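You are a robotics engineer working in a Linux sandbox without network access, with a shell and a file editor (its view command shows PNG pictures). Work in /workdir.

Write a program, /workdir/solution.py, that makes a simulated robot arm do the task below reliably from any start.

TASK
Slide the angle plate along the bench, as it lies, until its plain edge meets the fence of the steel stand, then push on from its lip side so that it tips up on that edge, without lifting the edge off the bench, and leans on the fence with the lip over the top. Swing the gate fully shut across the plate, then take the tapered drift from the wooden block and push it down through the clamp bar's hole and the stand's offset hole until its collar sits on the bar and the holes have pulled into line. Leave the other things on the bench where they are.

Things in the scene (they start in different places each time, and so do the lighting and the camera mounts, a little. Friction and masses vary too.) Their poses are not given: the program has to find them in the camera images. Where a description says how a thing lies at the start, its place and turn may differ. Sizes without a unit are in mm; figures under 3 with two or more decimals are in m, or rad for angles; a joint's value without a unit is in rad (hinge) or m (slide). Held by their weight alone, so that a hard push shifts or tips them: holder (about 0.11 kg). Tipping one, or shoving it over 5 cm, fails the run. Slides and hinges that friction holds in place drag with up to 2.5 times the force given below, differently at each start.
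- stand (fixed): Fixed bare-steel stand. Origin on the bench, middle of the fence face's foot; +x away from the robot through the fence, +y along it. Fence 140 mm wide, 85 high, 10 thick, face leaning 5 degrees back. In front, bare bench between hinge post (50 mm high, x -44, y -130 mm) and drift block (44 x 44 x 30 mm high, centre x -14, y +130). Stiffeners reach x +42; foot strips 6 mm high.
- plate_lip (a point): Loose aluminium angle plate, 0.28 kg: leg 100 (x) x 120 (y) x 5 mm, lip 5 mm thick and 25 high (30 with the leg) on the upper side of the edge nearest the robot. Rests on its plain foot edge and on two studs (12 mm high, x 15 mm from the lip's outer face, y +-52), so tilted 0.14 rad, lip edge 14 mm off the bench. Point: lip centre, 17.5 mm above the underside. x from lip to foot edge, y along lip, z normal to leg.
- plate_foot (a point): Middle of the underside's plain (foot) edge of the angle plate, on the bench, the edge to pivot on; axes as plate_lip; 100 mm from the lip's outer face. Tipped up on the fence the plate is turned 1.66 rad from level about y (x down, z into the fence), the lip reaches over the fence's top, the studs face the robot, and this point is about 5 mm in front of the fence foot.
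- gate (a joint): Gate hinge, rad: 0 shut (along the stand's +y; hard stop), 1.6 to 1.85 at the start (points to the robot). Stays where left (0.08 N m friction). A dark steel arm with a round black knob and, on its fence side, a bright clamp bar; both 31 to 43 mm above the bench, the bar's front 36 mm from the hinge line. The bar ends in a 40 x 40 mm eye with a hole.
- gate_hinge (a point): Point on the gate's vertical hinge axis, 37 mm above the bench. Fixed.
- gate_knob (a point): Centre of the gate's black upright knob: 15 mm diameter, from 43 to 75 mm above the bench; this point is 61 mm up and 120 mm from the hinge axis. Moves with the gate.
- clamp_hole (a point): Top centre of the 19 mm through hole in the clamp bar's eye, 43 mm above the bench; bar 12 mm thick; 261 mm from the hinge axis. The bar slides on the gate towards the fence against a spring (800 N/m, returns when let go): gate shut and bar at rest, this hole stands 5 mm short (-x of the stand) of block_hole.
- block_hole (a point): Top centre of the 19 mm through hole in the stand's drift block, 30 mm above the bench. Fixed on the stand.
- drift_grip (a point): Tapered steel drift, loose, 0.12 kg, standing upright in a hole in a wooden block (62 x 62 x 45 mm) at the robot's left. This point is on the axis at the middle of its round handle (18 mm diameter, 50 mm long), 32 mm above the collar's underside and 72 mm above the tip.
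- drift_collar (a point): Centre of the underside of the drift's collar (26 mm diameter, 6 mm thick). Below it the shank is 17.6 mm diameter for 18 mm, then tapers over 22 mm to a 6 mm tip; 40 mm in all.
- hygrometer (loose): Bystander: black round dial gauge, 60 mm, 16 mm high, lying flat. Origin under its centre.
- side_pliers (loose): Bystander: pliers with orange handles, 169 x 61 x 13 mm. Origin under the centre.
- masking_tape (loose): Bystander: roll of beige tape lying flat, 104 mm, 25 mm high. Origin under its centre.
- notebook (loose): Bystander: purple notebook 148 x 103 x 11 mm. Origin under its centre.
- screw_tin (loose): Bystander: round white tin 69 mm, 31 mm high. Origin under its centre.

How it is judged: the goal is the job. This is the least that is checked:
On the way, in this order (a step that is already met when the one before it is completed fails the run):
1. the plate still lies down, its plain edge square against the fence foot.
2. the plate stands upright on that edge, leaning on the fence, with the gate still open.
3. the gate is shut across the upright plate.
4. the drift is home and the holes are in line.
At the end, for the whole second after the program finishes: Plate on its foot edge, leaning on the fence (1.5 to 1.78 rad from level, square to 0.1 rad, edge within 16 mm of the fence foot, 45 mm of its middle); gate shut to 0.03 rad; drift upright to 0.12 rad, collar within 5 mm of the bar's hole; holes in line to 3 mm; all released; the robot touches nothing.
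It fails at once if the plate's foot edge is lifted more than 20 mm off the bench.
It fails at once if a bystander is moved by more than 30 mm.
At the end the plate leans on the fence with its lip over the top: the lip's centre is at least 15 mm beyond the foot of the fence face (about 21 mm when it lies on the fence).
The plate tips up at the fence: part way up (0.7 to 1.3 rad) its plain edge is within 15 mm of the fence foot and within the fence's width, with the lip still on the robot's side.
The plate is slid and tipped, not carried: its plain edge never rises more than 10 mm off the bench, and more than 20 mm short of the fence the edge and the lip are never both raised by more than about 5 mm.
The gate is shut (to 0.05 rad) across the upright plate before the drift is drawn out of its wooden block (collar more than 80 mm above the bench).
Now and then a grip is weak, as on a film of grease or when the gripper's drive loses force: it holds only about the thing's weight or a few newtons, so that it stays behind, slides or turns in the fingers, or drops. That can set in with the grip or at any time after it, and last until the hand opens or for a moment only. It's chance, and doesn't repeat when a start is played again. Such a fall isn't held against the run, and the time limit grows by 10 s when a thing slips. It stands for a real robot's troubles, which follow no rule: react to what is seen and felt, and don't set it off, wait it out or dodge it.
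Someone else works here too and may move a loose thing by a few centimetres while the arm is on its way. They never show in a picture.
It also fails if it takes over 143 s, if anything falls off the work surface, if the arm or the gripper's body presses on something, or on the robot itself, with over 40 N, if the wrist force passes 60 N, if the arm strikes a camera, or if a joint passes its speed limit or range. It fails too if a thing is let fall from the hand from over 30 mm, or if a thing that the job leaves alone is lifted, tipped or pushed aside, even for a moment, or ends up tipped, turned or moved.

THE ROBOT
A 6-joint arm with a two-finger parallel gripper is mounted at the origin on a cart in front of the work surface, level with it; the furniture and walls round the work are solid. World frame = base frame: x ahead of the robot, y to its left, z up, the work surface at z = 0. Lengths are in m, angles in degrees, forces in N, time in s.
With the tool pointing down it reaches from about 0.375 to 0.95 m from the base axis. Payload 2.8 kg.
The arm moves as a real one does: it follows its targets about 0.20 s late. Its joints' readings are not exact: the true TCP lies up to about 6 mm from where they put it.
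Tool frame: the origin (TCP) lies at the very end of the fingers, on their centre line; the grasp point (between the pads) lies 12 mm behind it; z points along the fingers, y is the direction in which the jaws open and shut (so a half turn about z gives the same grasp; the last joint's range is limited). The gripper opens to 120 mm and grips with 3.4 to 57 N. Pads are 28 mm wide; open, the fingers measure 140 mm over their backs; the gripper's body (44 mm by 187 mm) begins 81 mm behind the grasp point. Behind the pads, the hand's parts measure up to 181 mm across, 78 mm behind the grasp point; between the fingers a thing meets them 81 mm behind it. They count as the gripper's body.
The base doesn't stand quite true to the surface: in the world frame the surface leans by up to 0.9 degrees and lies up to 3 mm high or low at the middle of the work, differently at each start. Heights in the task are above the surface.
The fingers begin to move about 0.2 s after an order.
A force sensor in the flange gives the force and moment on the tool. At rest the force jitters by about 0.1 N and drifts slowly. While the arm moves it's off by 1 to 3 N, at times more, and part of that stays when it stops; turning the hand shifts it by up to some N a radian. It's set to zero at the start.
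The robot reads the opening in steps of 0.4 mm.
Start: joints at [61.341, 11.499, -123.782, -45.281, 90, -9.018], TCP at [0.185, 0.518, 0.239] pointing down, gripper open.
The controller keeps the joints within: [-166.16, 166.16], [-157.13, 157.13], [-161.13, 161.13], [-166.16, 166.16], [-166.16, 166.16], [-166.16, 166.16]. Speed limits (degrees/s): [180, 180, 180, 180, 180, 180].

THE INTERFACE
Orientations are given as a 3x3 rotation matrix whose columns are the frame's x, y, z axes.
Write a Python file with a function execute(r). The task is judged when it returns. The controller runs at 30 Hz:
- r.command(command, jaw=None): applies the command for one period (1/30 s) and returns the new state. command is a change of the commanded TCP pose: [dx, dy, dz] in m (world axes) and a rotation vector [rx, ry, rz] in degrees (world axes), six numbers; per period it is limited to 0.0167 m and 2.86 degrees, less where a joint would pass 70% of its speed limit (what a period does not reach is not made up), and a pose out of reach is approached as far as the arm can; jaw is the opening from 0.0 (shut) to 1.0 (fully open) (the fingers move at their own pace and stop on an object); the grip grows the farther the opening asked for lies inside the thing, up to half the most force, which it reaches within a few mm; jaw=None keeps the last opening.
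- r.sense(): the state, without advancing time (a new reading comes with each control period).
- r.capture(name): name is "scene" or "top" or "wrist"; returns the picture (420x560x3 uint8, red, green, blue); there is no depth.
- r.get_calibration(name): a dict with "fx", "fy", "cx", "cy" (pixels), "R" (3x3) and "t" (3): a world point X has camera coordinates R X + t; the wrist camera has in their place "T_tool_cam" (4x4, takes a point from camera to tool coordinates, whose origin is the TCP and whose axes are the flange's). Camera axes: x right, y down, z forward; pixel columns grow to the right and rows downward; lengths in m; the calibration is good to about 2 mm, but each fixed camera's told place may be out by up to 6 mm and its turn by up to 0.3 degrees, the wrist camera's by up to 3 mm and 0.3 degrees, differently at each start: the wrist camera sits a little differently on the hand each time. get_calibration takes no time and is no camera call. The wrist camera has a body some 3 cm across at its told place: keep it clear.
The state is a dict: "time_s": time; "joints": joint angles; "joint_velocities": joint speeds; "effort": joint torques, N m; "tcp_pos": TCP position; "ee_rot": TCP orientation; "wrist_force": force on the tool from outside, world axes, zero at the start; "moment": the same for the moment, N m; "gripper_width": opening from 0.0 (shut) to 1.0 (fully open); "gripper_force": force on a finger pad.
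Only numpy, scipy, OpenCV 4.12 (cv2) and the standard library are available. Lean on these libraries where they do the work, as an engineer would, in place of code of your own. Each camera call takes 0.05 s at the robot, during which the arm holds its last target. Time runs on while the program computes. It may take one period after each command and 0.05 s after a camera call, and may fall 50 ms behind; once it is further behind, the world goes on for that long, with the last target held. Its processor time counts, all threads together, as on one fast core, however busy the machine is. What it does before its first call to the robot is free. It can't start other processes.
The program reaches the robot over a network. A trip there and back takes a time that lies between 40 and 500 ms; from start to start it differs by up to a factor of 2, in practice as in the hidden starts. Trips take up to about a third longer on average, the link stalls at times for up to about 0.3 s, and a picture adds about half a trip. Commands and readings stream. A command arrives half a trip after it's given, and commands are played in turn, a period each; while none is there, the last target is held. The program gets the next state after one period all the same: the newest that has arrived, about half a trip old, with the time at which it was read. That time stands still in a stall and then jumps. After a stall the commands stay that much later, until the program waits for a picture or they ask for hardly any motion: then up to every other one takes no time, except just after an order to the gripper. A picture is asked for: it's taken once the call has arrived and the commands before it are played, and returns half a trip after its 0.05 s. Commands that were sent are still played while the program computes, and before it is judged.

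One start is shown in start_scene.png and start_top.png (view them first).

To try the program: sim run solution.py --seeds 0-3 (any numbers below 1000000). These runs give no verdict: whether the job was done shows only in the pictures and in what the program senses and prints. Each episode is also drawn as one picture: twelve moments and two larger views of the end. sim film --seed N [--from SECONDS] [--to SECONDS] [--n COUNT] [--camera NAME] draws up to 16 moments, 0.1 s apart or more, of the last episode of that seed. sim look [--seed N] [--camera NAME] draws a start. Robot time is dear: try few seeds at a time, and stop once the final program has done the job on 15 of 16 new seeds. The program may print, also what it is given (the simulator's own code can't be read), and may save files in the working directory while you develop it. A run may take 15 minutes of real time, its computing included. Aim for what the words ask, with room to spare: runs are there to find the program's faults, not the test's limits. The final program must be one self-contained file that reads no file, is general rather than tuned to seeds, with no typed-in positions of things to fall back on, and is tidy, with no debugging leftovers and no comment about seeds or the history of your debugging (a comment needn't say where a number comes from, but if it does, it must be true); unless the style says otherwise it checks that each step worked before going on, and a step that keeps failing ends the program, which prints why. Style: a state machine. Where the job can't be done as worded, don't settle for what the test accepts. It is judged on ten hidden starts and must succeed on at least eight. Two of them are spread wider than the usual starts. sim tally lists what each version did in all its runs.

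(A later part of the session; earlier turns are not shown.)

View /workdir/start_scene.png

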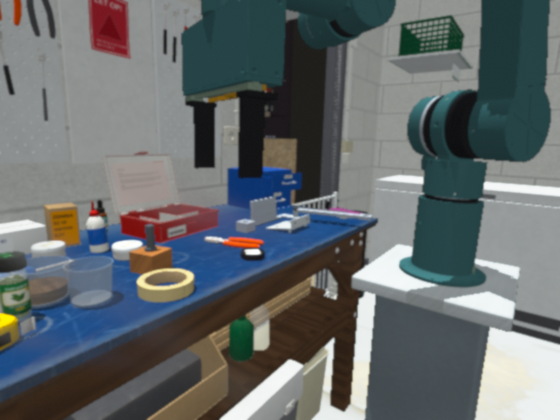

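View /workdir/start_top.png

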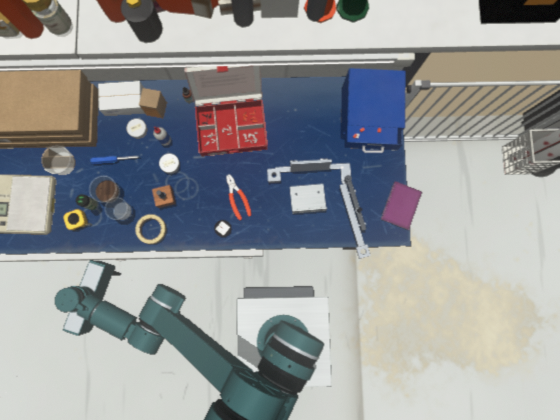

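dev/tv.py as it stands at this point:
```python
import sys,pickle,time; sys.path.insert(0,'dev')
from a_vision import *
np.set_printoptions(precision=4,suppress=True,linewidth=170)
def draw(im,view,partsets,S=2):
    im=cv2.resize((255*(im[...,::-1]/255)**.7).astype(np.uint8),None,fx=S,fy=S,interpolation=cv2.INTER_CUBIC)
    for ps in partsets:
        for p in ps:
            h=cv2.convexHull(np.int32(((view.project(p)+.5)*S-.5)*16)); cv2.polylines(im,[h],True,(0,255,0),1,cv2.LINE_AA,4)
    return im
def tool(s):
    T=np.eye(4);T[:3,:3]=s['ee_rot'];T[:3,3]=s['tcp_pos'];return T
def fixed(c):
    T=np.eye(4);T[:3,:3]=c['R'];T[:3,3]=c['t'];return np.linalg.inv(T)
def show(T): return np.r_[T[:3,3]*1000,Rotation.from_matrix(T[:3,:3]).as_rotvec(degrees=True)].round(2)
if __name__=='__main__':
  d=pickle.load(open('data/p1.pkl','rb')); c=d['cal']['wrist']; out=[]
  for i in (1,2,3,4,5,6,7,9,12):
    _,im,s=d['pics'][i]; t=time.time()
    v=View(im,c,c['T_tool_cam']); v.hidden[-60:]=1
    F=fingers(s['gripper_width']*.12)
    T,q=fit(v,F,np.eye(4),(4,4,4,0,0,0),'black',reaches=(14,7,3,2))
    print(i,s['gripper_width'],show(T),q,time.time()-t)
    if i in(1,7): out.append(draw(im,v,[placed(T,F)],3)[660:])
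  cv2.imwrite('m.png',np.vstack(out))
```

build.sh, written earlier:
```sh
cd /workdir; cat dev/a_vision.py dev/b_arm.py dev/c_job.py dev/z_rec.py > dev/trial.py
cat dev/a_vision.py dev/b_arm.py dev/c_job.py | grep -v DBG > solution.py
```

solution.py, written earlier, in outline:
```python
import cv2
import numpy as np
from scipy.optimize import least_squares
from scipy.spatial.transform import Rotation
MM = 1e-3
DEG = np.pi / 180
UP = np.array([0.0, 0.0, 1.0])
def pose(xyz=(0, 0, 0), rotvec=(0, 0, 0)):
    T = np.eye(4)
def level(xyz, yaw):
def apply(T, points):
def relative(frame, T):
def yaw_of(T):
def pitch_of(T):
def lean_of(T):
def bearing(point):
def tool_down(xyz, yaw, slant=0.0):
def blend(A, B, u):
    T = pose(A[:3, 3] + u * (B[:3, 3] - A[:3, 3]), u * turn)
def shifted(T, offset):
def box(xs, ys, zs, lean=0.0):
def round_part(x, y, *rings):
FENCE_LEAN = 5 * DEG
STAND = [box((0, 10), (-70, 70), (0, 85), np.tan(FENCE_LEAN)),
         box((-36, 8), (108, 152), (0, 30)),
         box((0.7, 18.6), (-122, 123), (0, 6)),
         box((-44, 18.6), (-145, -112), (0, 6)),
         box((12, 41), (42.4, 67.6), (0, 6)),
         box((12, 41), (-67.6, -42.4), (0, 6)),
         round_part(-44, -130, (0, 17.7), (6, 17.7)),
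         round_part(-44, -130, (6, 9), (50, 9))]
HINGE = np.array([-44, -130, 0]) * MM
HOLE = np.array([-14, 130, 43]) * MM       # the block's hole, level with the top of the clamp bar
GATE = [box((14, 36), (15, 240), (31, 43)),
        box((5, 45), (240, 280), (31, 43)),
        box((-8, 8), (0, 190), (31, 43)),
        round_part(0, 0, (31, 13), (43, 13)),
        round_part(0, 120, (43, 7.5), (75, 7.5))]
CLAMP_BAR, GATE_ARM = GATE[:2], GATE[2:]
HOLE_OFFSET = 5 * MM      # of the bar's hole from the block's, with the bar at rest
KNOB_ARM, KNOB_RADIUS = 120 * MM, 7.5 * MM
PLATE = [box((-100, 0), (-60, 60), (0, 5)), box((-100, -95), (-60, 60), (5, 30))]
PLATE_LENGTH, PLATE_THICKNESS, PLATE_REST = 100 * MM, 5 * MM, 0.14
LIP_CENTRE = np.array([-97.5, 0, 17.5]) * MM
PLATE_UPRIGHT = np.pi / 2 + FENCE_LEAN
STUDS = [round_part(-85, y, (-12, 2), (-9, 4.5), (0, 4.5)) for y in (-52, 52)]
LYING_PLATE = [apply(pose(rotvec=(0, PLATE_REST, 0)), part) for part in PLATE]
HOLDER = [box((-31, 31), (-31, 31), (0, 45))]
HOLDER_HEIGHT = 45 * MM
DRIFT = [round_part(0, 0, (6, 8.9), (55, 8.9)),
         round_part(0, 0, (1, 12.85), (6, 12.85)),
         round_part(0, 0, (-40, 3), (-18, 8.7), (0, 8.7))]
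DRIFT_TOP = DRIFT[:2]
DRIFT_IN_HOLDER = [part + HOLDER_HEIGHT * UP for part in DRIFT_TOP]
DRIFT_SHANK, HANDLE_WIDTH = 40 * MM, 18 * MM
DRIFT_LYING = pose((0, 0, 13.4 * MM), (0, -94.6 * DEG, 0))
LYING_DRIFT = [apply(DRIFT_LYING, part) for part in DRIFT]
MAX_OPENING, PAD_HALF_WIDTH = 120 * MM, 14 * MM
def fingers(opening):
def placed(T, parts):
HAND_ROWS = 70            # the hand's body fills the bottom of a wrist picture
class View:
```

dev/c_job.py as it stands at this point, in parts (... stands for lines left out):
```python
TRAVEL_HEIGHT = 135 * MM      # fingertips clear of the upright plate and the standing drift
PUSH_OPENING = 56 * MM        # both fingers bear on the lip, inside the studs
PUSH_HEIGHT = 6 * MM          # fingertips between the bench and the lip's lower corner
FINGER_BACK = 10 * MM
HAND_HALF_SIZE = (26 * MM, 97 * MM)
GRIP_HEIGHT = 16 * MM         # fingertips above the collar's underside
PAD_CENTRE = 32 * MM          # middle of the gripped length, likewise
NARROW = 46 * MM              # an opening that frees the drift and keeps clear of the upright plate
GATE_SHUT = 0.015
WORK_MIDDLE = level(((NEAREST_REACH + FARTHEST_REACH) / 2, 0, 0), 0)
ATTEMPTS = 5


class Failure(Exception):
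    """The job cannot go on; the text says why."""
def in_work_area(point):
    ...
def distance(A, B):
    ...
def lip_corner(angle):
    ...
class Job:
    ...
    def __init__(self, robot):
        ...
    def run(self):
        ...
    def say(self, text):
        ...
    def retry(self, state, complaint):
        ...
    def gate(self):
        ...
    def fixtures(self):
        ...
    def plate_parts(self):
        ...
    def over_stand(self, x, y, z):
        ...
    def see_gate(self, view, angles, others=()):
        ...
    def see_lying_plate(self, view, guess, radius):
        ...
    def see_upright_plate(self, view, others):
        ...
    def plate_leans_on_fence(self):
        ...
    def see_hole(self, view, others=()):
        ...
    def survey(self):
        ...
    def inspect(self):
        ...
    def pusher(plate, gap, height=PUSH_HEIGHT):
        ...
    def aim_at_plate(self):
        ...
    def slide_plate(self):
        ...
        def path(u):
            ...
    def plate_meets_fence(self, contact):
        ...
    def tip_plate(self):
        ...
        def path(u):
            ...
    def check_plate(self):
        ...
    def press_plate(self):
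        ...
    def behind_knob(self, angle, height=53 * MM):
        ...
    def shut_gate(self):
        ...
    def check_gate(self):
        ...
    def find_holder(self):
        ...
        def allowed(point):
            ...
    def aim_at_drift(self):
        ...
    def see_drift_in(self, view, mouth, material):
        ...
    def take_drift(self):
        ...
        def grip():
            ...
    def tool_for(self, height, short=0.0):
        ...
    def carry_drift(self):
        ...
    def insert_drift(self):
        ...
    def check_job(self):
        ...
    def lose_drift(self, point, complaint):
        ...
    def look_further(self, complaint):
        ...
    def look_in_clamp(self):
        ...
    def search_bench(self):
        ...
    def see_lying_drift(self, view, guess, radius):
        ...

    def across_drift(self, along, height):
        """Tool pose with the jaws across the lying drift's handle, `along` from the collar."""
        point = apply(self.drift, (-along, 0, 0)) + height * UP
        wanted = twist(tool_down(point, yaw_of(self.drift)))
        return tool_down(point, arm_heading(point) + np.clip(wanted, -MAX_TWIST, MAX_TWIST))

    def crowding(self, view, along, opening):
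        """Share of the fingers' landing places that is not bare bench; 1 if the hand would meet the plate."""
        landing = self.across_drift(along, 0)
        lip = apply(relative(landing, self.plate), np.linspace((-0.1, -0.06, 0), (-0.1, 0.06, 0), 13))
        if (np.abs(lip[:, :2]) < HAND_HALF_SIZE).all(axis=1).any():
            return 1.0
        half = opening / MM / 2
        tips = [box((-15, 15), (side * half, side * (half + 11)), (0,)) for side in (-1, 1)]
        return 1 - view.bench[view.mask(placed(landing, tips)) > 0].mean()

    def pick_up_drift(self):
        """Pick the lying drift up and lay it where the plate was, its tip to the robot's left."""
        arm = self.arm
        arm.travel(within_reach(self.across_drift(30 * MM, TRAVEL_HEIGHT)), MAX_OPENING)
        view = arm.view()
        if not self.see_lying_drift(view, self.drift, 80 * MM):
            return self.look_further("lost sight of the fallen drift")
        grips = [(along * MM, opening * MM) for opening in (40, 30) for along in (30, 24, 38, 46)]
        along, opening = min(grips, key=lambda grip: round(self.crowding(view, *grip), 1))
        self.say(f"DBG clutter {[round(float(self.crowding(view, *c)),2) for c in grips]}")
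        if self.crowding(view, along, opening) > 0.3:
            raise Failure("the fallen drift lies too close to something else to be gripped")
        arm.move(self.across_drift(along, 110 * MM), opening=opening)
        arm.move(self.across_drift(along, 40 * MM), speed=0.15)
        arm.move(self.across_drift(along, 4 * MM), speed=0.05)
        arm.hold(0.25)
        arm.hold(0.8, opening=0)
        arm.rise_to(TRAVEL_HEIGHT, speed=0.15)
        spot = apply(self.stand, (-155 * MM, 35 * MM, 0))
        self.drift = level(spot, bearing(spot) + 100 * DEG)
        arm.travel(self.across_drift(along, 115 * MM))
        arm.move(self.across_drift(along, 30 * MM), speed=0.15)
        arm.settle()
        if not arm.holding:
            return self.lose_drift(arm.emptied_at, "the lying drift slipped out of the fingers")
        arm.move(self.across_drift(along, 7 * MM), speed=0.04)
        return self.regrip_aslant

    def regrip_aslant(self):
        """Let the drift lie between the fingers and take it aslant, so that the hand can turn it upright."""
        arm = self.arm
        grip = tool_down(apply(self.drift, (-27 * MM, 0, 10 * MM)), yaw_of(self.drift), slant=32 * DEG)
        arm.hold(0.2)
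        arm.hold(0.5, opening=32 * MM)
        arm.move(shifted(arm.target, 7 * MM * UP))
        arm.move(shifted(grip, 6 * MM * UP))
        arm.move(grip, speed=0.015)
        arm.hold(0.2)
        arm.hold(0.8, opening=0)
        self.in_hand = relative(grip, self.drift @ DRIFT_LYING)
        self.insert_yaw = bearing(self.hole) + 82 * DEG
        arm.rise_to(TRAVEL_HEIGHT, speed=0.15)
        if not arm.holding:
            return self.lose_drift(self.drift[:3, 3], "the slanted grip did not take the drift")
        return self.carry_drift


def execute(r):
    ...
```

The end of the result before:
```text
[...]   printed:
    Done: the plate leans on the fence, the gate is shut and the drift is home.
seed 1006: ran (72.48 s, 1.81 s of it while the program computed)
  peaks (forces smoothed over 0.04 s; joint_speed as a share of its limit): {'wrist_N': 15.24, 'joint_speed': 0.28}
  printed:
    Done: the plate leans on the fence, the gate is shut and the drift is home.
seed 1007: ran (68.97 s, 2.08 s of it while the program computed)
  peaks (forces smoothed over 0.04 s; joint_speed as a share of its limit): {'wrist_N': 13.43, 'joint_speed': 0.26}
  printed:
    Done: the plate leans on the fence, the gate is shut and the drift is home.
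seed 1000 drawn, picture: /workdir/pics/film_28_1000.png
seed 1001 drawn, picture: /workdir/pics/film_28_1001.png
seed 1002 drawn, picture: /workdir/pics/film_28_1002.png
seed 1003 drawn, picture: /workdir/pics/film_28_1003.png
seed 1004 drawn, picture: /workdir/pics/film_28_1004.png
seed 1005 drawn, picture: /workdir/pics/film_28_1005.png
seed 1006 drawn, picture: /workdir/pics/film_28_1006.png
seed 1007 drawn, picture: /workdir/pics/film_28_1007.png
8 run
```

```bash
cd /workdir; (cat dev/trial.py; echo "GRIPMAP=False;FRAC=[0.3]"; cat dev/drop_hook.py) > dev/trial_dropB.py; sim run dev/trial_dropB.py --seeds 114,220 | grep -v "  [a-z_]*$" | awk '/^seed|peaks/{print;p=0} /drop at/{p=1} p'
cat > dev/ends.py <<'E'
import cv2,numpy as np,glob,sys
ims=[]
for s in range(int(sys.argv[1]),int(sys.argv[1])+8):
    im=cv2.imread(sorted(glob.glob(f'pics/film_*_{s}.png'))[-1]);ims.append(np.hstack([im[740:940,140:600],im[770:970,700:1100]]))
cv2.imwrite('m.png',np.vstack([np.hstack(ims[i:i+2]) for i in range(0,8,2)]))
E
python3 dev/ends.py 1000
```

View /workdir/m.png

```text
seed 114: ran (102.65 s, 0.86 s of it while the program computed)
  peaks (forces smoothed over 0.04 s; joint_speed as a share of its limit): {'wrist_N': 19.43, 'joint_speed': 0.41}
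    drop at 0.3
      62.4 s    the drift slipped out of the fingers
      65.2 s  DBG lying 0.99 [488.3, 231.2, 0.7, 0.3, -0.2, 109.2]
      69.4 s  DBG lying 1.00 [485.0, 230.5, -3.1, 0.5, -0.4, 109.4]
      69.4 s  DBG clutter [0.15, 0.05, 0.28, 0.41, 0.11, 0.02, 0.24, 0.37]
      87.4 s  DBG held 28.5 0.71 [-0.2, -0.3, -0.5, -0.0, -2.2, -0.0]
      91.1 s  DBG light 17.6 11.6 [-2.2 -0.9  0.1]
      95.1 s  DBG seat [0.1, 0.0, 0.0, 0.0, -0.0, 0.0]
     101.0 s  DBG near 0.89 [-0.1, -0.3, 1.1, -0.0, 0.0, -0.0]
     101.0 s  DBG final 1.00 [-1.5, 0.1, -0.6, 0.9, -1.3, -0.0]
     101.0 s  DBG bar 0.96 [3.4, -0.0, 0.0, -0.0, 0.0, -0.0]
     101.0 s  DBG upright 0.92 [-5.0, 7.1, 0.1, 0.1, 95.0, -0.1]
    Done: the plate leans on the fence, the gate is shut and the drift is home.
seed 220: ran (104.89 s, 1.91 s of it while the program computed)
  peaks (forces smoothed over 0.04 s; joint_speed as a share of its limit): {'wrist_N': 12.02, 'joint_speed': 0.36}
    drop at 0.3
      65.9 s    the drift slipped out of the fingers
      68.0 s  DBG lying 1.00 [579.1, 101.0, -0.6, 0.5, -0.4, 96.8]
      71.8 s  DBG lying 1.00 [576.8, 101.4, -2.1, 0.4, -0.3, 96.9]
      71.8 s  DBG clutter [0.0, 0.0, 0.0, 0.0, 0.0, 0.0, 0.0, 0.0]
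      89.5 s  DBG held 28.4 0.69 [0.7, -0.4, 0.3, 0.0, -5.1, -0.0]
      89.5 s    the drift has turned in the fingers
      92.5 s  DBG held 28.4 0.78 [-1.2, -0.3, 0.7, -0.0, -1.4, -0.0]
      96.3 s  DBG light 17.6 11.1 [-1.4 -3.2  3.6]
      97.6 s  DBG seat [-3.3, 0.0, -1.2, -0.0, -0.0, -0.0]
     103.3 s  DBG near 0.96 [0.3, 0.6, -0.4, -0.0, 0.0, -0.0]
     103.3 s  DBG final 0.96 [-2.1, -0.1, -1.9, 1.8, -2.3, -0.0]
     103.3 s  DBG bar 0.92 [3.0, 0.0, 0.0, -0.0, 0.0, -0.0]
     103.3 s  DBG upright 0.99 [-5.5, 1.9, 0.6, 0.1, 95.3, -0.1]
    Done: the plate leans on the fence, the gate is shut and the drift is home.
seed 114 drawn, picture: /workdir/pics/film_30_114.png
seed 220 drawn, picture: /workdir/pics/film_30_220.png
```

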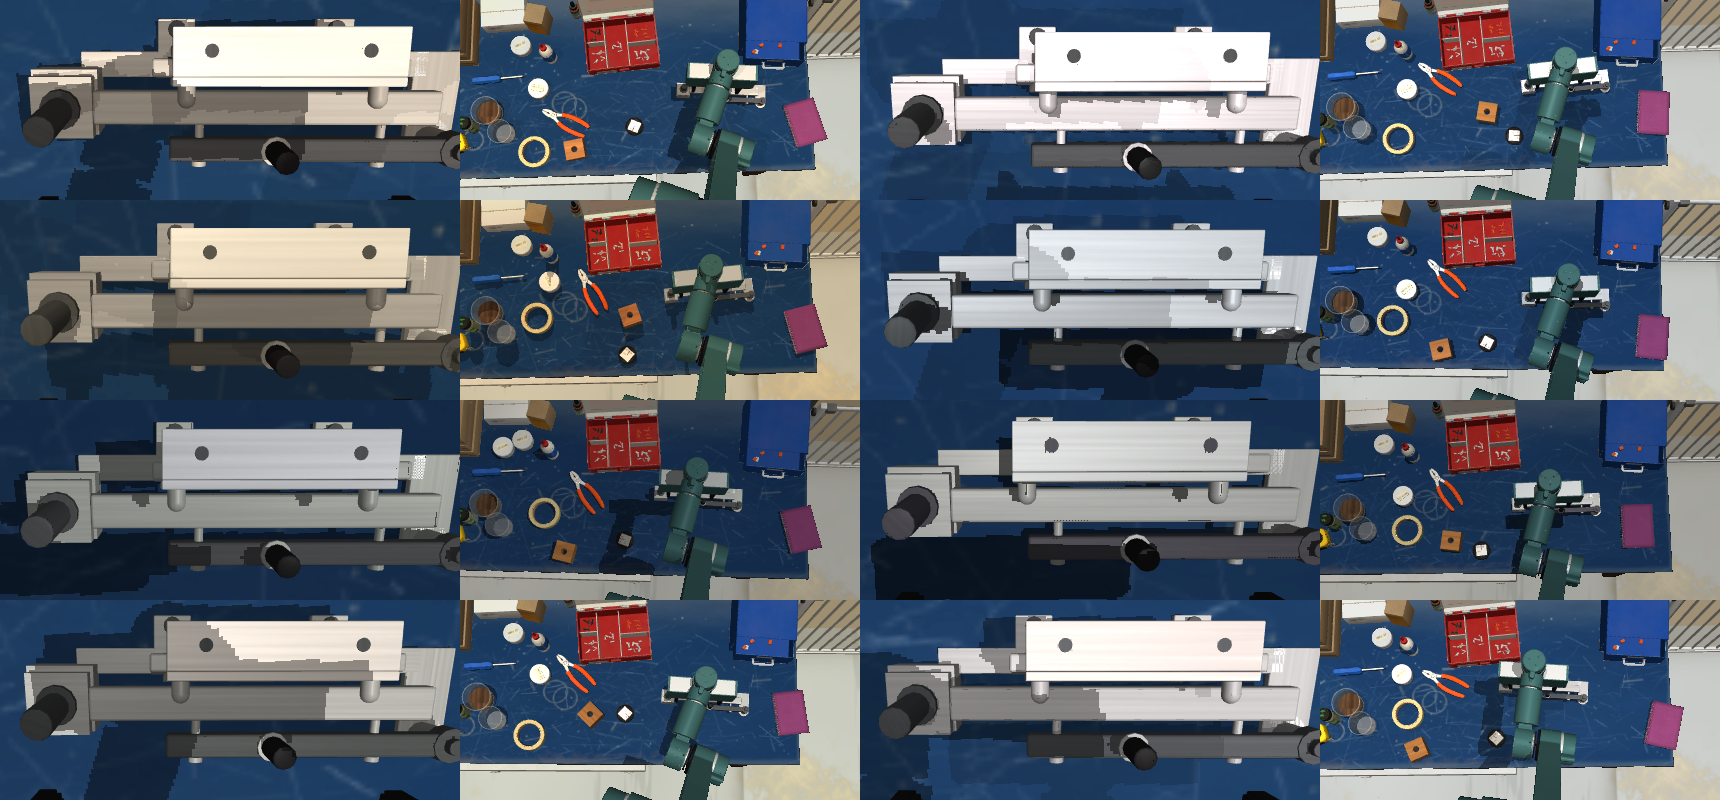

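```bash
cd /workdir; sim run solution.py --seeds 1008-1015 > final_b.txt; grep -v "  [a-z_]*$" final_b.txt | grep -v "drawn\|printed"; python3 dev/ends.py 1008; sim tally; grep -n -i "dbg\|seed\|open(" solution.py; wc -l solution.py
```

View /workdir/m.png

```text
seed 1008: ran (74.1 s, 1.68 s of it while the program computed)
  peaks (forces smoothed over 0.04 s; joint_speed as a share of its limit): {'wrist_N': 13.83, 'joint_speed': 0.26}
    Done: the plate leans on the fence, the gate is shut and the drift is home.
seed 1009: ran (79.32 s, 2.61 s of it while the program computed)
  peaks (forces smoothed over 0.04 s; joint_speed as a share of its limit): {'wrist_N': 14.65, 'joint_speed': 0.26}
      56.0 s    the drift stayed behind
    Done: the plate leans on the fence, the gate is shut and the drift is home.
seed 1010: ran (68.76 s, 1.77 s of it while the program computed)
  peaks (forces smoothed over 0.04 s; joint_speed as a share of its limit): {'wrist_N': 13.35, 'joint_speed': 0.26}
    Done: the plate leans on the fence, the gate is shut and the drift is home.
seed 1011: ran (69.97 s, 1.23 s of it while the program computed)
  peaks (forces smoothed over 0.04 s; joint_speed as a share of its limit): {'wrist_N': 13.32, 'joint_speed': 0.25}
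    Done: the plate leans on the fence, the gate is shut and the drift is home.
seed 1012: ran (71.24 s, 1.75 s of it while the program computed)
  peaks (forces smoothed over 0.04 s; joint_speed as a share of its limit): {'wrist_N': 14.04, 'joint_speed': 0.26}
    Done: the plate leans on the fence, the gate is shut and the drift is home.
seed 1013: ran (70.77 s, 1.97 s of it while the program computed)
  peaks (forces smoothed over 0.04 s; joint_speed as a share of its limit): {'wrist_N': 13.5, 'joint_speed': 0.26}
    Done: the plate leans on the fence, the gate is shut and the drift is home.
seed 1014: ran (74.48 s, 1.57 s of it while the program computed)
  peaks (forces smoothed over 0.04 s; joint_speed as a share of its limit): {'wrist_N': 14.07, 'joint_speed': 0.25}
    Done: the plate leans on the fence, the gate is shut and the drift is home.
seed 1015: ran (68.47 s, 1.83 s of it while the program computed)
  peaks (forces smoothed over 0.04 s; joint_speed as a share of its limit): {'wrist_N': 13.94, 'joint_speed': 0.27}
    Done: the plate leans on the fence, the gate is shut and the drift is home.
8 run
versions 1-2: 2 runs
version 3, dev/trial.py: 1 runs, on seeds 0; peak wrist force 16 N, highest fall 0 mm, largest shift of a thing to be left alone 0 mm
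version 4, dev/trial.py: 4 runs, on seeds 1-4; peak wrist force 20 N, highest fall 0 mm, largest shift of a thing to be left alone 2 mm
version 5, dev/trial_drop.py: 1 runs, on seeds 5; peak wrist force 14 N, highest fall 63 mm, largest shift of a thing to be left alone 1 mm
version 6, dev/trial.py: 6 runs, on seeds 6-11; peak wrist force 16 N, highest fall 0 mm, largest shift of a thing to be left alone 2 mm
version 7, dev/trial_drop151.py: 1 runs, on seeds 151; peak wrist force 13 N, highest fall 57 mm, largest shift of a thing to be left alone 4 mm
version 8, dev/trial_drop199.py: 1 runs, on seeds 199; peak wrist force 13 N, highest fall 57 mm, largest shift of a thing to be left alone 14 mm
version 9, dev/trial_drop188.py: 1 runs, on seeds 188; peak wrist force 15 N, highest fall 47 mm, largest shift of a thing to be left alone 0 mm
version 10, dev/trial_drop158.py: 1 runs, on seeds 158; peak wrist force 14 N, highest fall 38 mm, largest shift of a thing to be left alone 1 mm
version 11, dev/trial_dropA.py: 1 runs, on seeds 191; peak wrist force 17 N, highest fall 49 mm, largest shift of a thing to be left alone 0 mm
version 12, dev/trial_slid.py: 1 runs, on seeds 207; peak wrist force 17 N, highest fall 0 mm, largest shift of a thing to be left alone 0 mm
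version 13, solution.py as it stands: 16 runs, on seeds 1000-1015; peak wrist force 16 N, highest fall 0 mm, largest shift of a thing to be left alone 3 mm
version 14, dev/trial_dropB.py: 2 runs, on seeds 114,220; peak wrist force 19 N, highest fall 71 mm, largest shift of a thing to be left alone 54 mm
1108 solution.py
```

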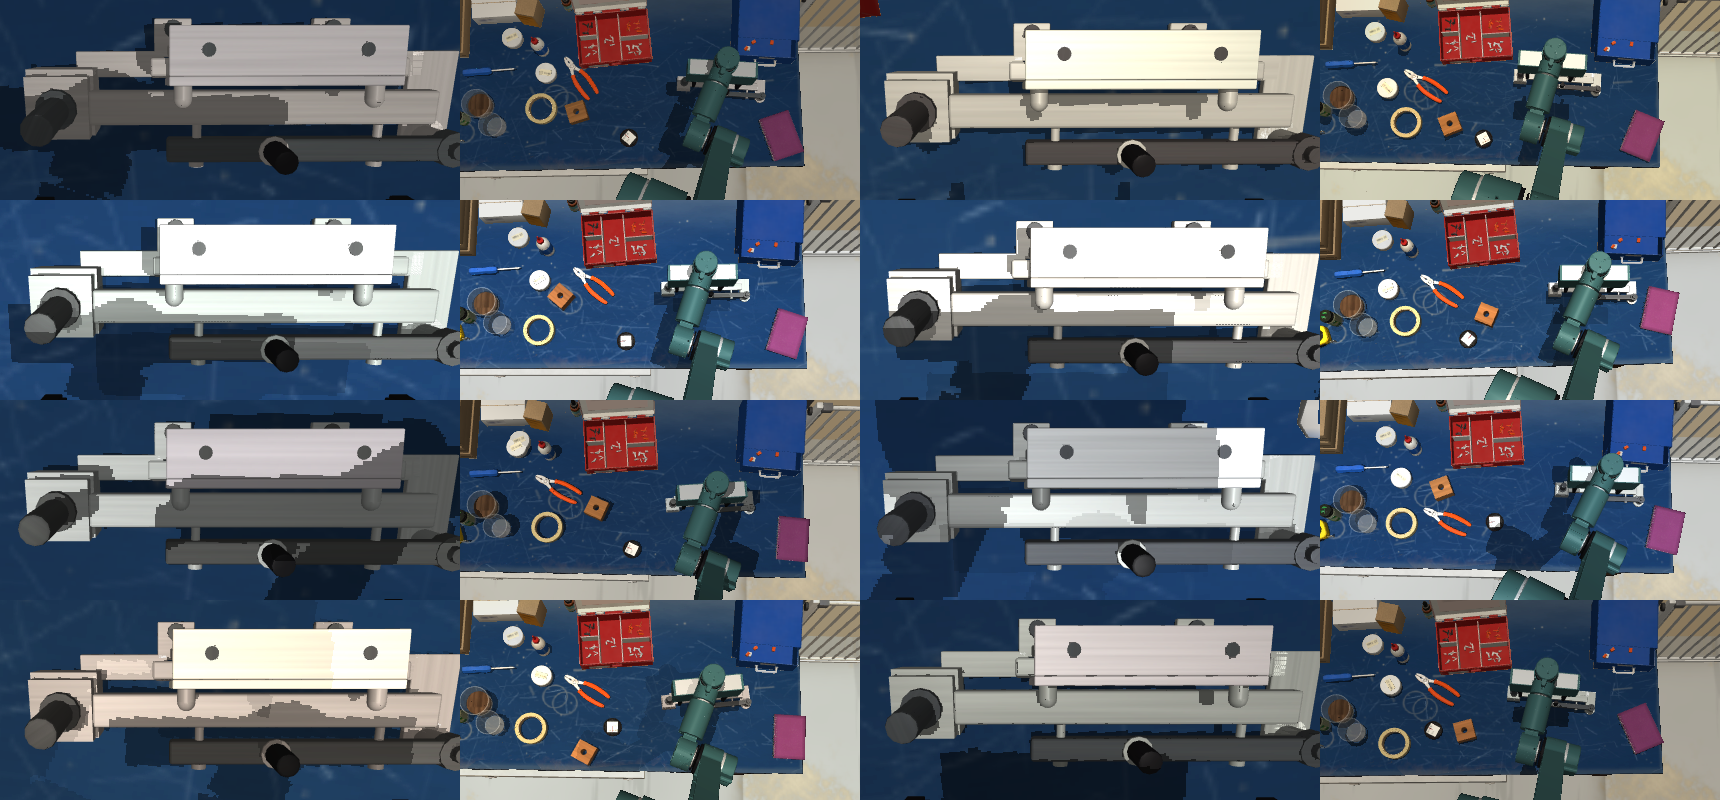

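```bash
cd /workdir; python3 - <<'E'
import pickle,glob,os,cv2,numpy as np
fs=sorted(glob.glob('data/run_*.pkl'),key=os.path.getmtime)[-2:];rows=[]
for f,s in zip(fs,(0,0)):
    ev=pickle.load(open(f,'rb'))['ev'];ims=[e[1][...,::-1] for e in ev if e[0]=='capture']
    rows.append(np.hstack([cv2.resize(ims[0][120:288,120:344],(560,420)),ims[9],ims[10]]))
rows.append(np.hstack([cv2.resize(cv2.imread(f'pics/film_30_{s}.png')[675:,600:][129:309,129:369],(560,420)) for s in(114,220,220)]))
cv2.imwrite('m.png',np.vstack(rows))
E
sim film --seed 114 --from 58 --to 61 --n 12 --camera scene
```

View /workdir/m.png

```text
picture: /workdir/pics/part_2_114.png
```

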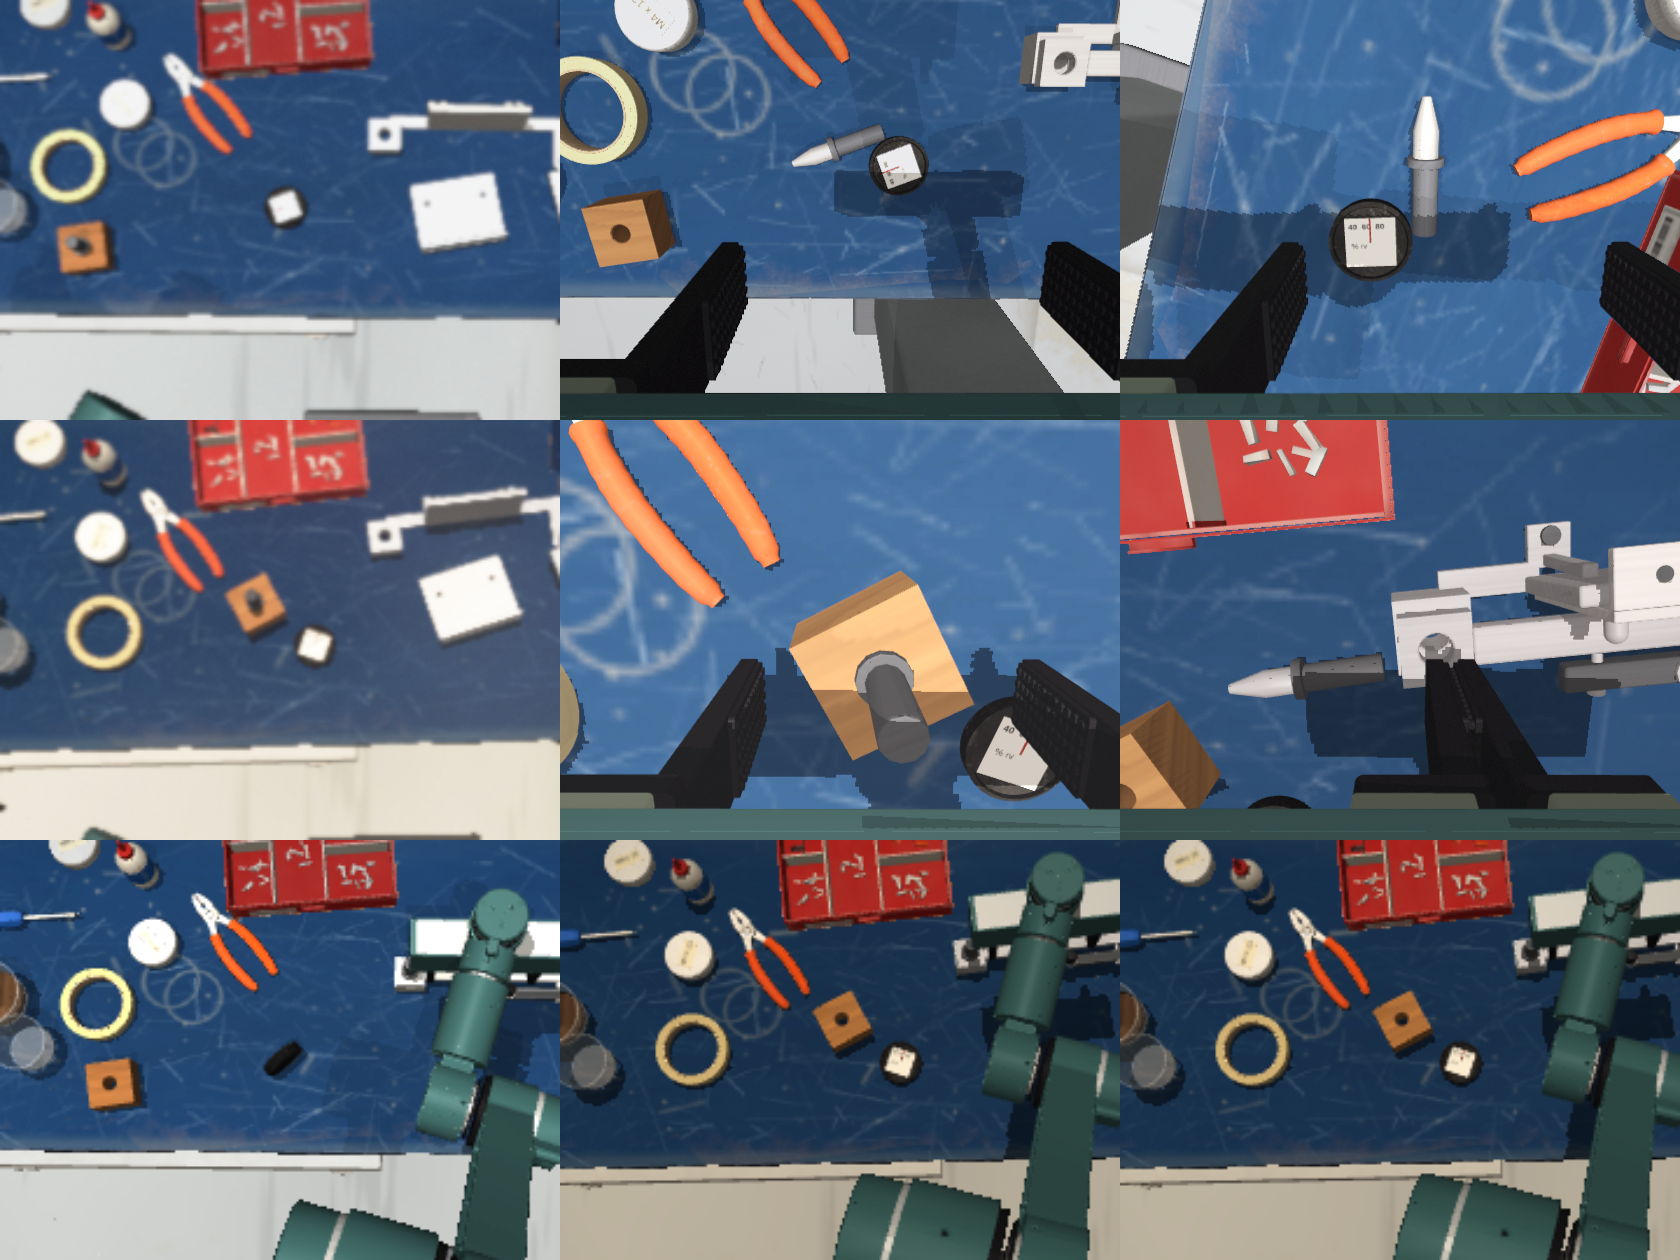

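```bash
cd /workdir; python3 - <<'E'
def rep(a,b):
    global s
    assert a in s,a
    s=s.replace(a,b)
s=open('dev/c_job.py').read()
a=s.index("    def crowding");b=s.index("    def pick_up_drift")
s=s[:a]+'''    def room_to_grip(self, view, along, opening):
        """Only bare bench lies where the fingers would land and close, and the hand clears the plate."""
        landing = self.across_drift(along, 0)
        lip = apply(relative(landing, self.plate), np.linspace((-0.1, -0.06, 0), (-0.1, 0.06, 0), 13))
        if (np.abs(lip[:, :2]) < HAND_HALF_SIZE).all(axis=1).any():
            return False
        side = (opening / 2 + FINGER_BACK) / MM + 4
        swept = view.mask(placed(landing, [box((-18, 18), (-side, side), (0,))]))
        drift = cv2.dilate(view.mask(placed(self.drift, LYING_DRIFT)), np.ones((7, 7), np.uint8))
        things = cv2.morphologyEx(np.uint8(~view.bench), cv2.MORPH_OPEN, np.ones((4, 4), np.uint8))
        return not (swept & things & ~drift).any()

'''+s[b:]
a=s.index("        grips = [(along * MM");b=s.index("        arm.move(self.across_drift(along, 110 * MM)")
s=s[:a]+'''        grips = [grip for grip in LYING_GRIPS if self.room_to_grip(view, *grip)]
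        self.say(f"DBG grips {np.array(grips).tolist()}")
        if not grips:
            raise Failure("the fallen drift lies too close to something else to be gripped")
        along, opening = grips[0]
'''+s[b:]
rep("GATE_SHUT =","""# Where along a lying drift it can be gripped, and how far to open: handle, collar or shank.
LYING_GRIPS = np.array([(30, 40), (24, 40), (40, 40), (3, 42), (-16, 38), (48, 40),
                        (30, 28), (40, 28), (-17, 28), (50, 28)]) * MM
GATE_SHUT =""")
rep("arm.hold(0.5, opening=32 * MM)","arm.hold(0.5, opening=38 * MM)")
rep("jaws across the lying drift's handle, `along` from the collar.","jaws across the lying drift, `along` from the collar towards the head.")
open('dev/c_job.py','w').write(s)
E
sh dev/build.sh
cat > dev/t9.py <<'E'
import sys,glob,types; sys.path.insert(0,'.');sys.path.insert(0,'dev')
from tv import *
import solution as Z
out=[]
for f in sorted(glob.glob('data/run_*.pkl')):
    d=pickle.load(open(f,'rb'));c=d['cal']['wrist'];ev=d['ev']
    P=[(e[1],ev[i+1][1]) for i,e in enumerate(ev) if e[0]=='capture' and e[2]=='wrist']
    k=[i for i,(im,s) in enumerate(P) if s['tcp_pos'][2]>.26]
    if not k or k[0]+1>=len(P) or P[k[0]+1][1]['tcp_pos'][2]>.2: continue
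    im,s=P[k[0]+1];T=tool(s);v=View(im,c,T@c['T_tool_cam'],placed(T,fingers(.12)))
    D,q=best_fit(v,LYING_DRIFT,(w for p in candidates(v,LYING_DRIFT,turned(level((T[0,3],T[1,3],-.003),0),range(0,360,8)),.08) for w in turned(p,(0,180),(-.012,0,0))),(6,6,3,0,2,6))
    if q<.8: continue
    j=Z.Job.__new__(Z.Job);j.drift=D;j.plate=pose((2,0,0))
    print(f,[tuple(np.int32(g*1000).tolist()) for g in Z.LYING_GRIPS if j.room_to_grip(v,*g)])
    o=im[...,::-1].copy();o[cv2.morphologyEx(np.uint8(~v.bench),cv2.MORPH_OPEN,np.ones((4,4),np.uint8))>0]//=3;out.append(o)
while len(out)%3: out.append(out[0]*0)
cv2.imwrite('m.png',np.vstack([np.hstack(out[i:i+3]) for i in range(0,len(out),3)]))
# did the block move at the drop in the 14 mm run?
d=pickle.load(open('data/run_21520.pkl','rb'));c=d['cal']['wrist'];ev=d['ev']
for i,e in enumerate(ev):
    if e[0]=='capture' and e[2]=='wrist' and (T:=tool(ev[i+1][1]))[1,3]>.15:
        v=View(e[1],c,T@c['T_tool_cam'],placed(T,fingers(.12)));H,q=best_fit(v,HOLDER,candidates(v,HOLDER,turned(level((.505,.378,-.004),0),range(0,90,5)),.04,'wood'),(5,5,.5,0,0,4),'wood');print(round(ev[i+1][1]['time_s'],1),show(H),q)
E
python3 dev/t9.py
```

View /workdir/m.png

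```text
data/run_21520.pkl [(30, 40), (24, 40), (40, 40), (3, 42), (48, 40), (30, 28), (40, 28), (50, 28)]
data/run_28314.pkl [(3, 42), (-16, 38), (-17, 28)]
data/run_33260.pkl [(30, 40), (24, 40), (40, 40), (3, 42), (-16, 38), (48, 40), (30, 28), (40, 28), (-17, 28), (50, 28)]
data/run_41648.pkl [(30, 40), (24, 40), (40, 40), (3, 42), (-16, 38), (30, 28), (40, 28), (-17, 28)]
data/run_47630.pkl [(30, 40), (24, 40), (40, 40), (3, 42), (-16, 38), (30, 28), (40, 28), (-17, 28)]
46.8 [507.88 376.78  -4.49   0.     0.    58.97] 1.0
49.0 [507.53 376.56  -4.77   0.     0.    59.01] 0.8736842105263158
61.3 [507.46 377.3   -4.     0.     0.    58.98] 1.0
63.4 [506.24 378.36  -4.52   0.     0.    59.08] 1.0
```

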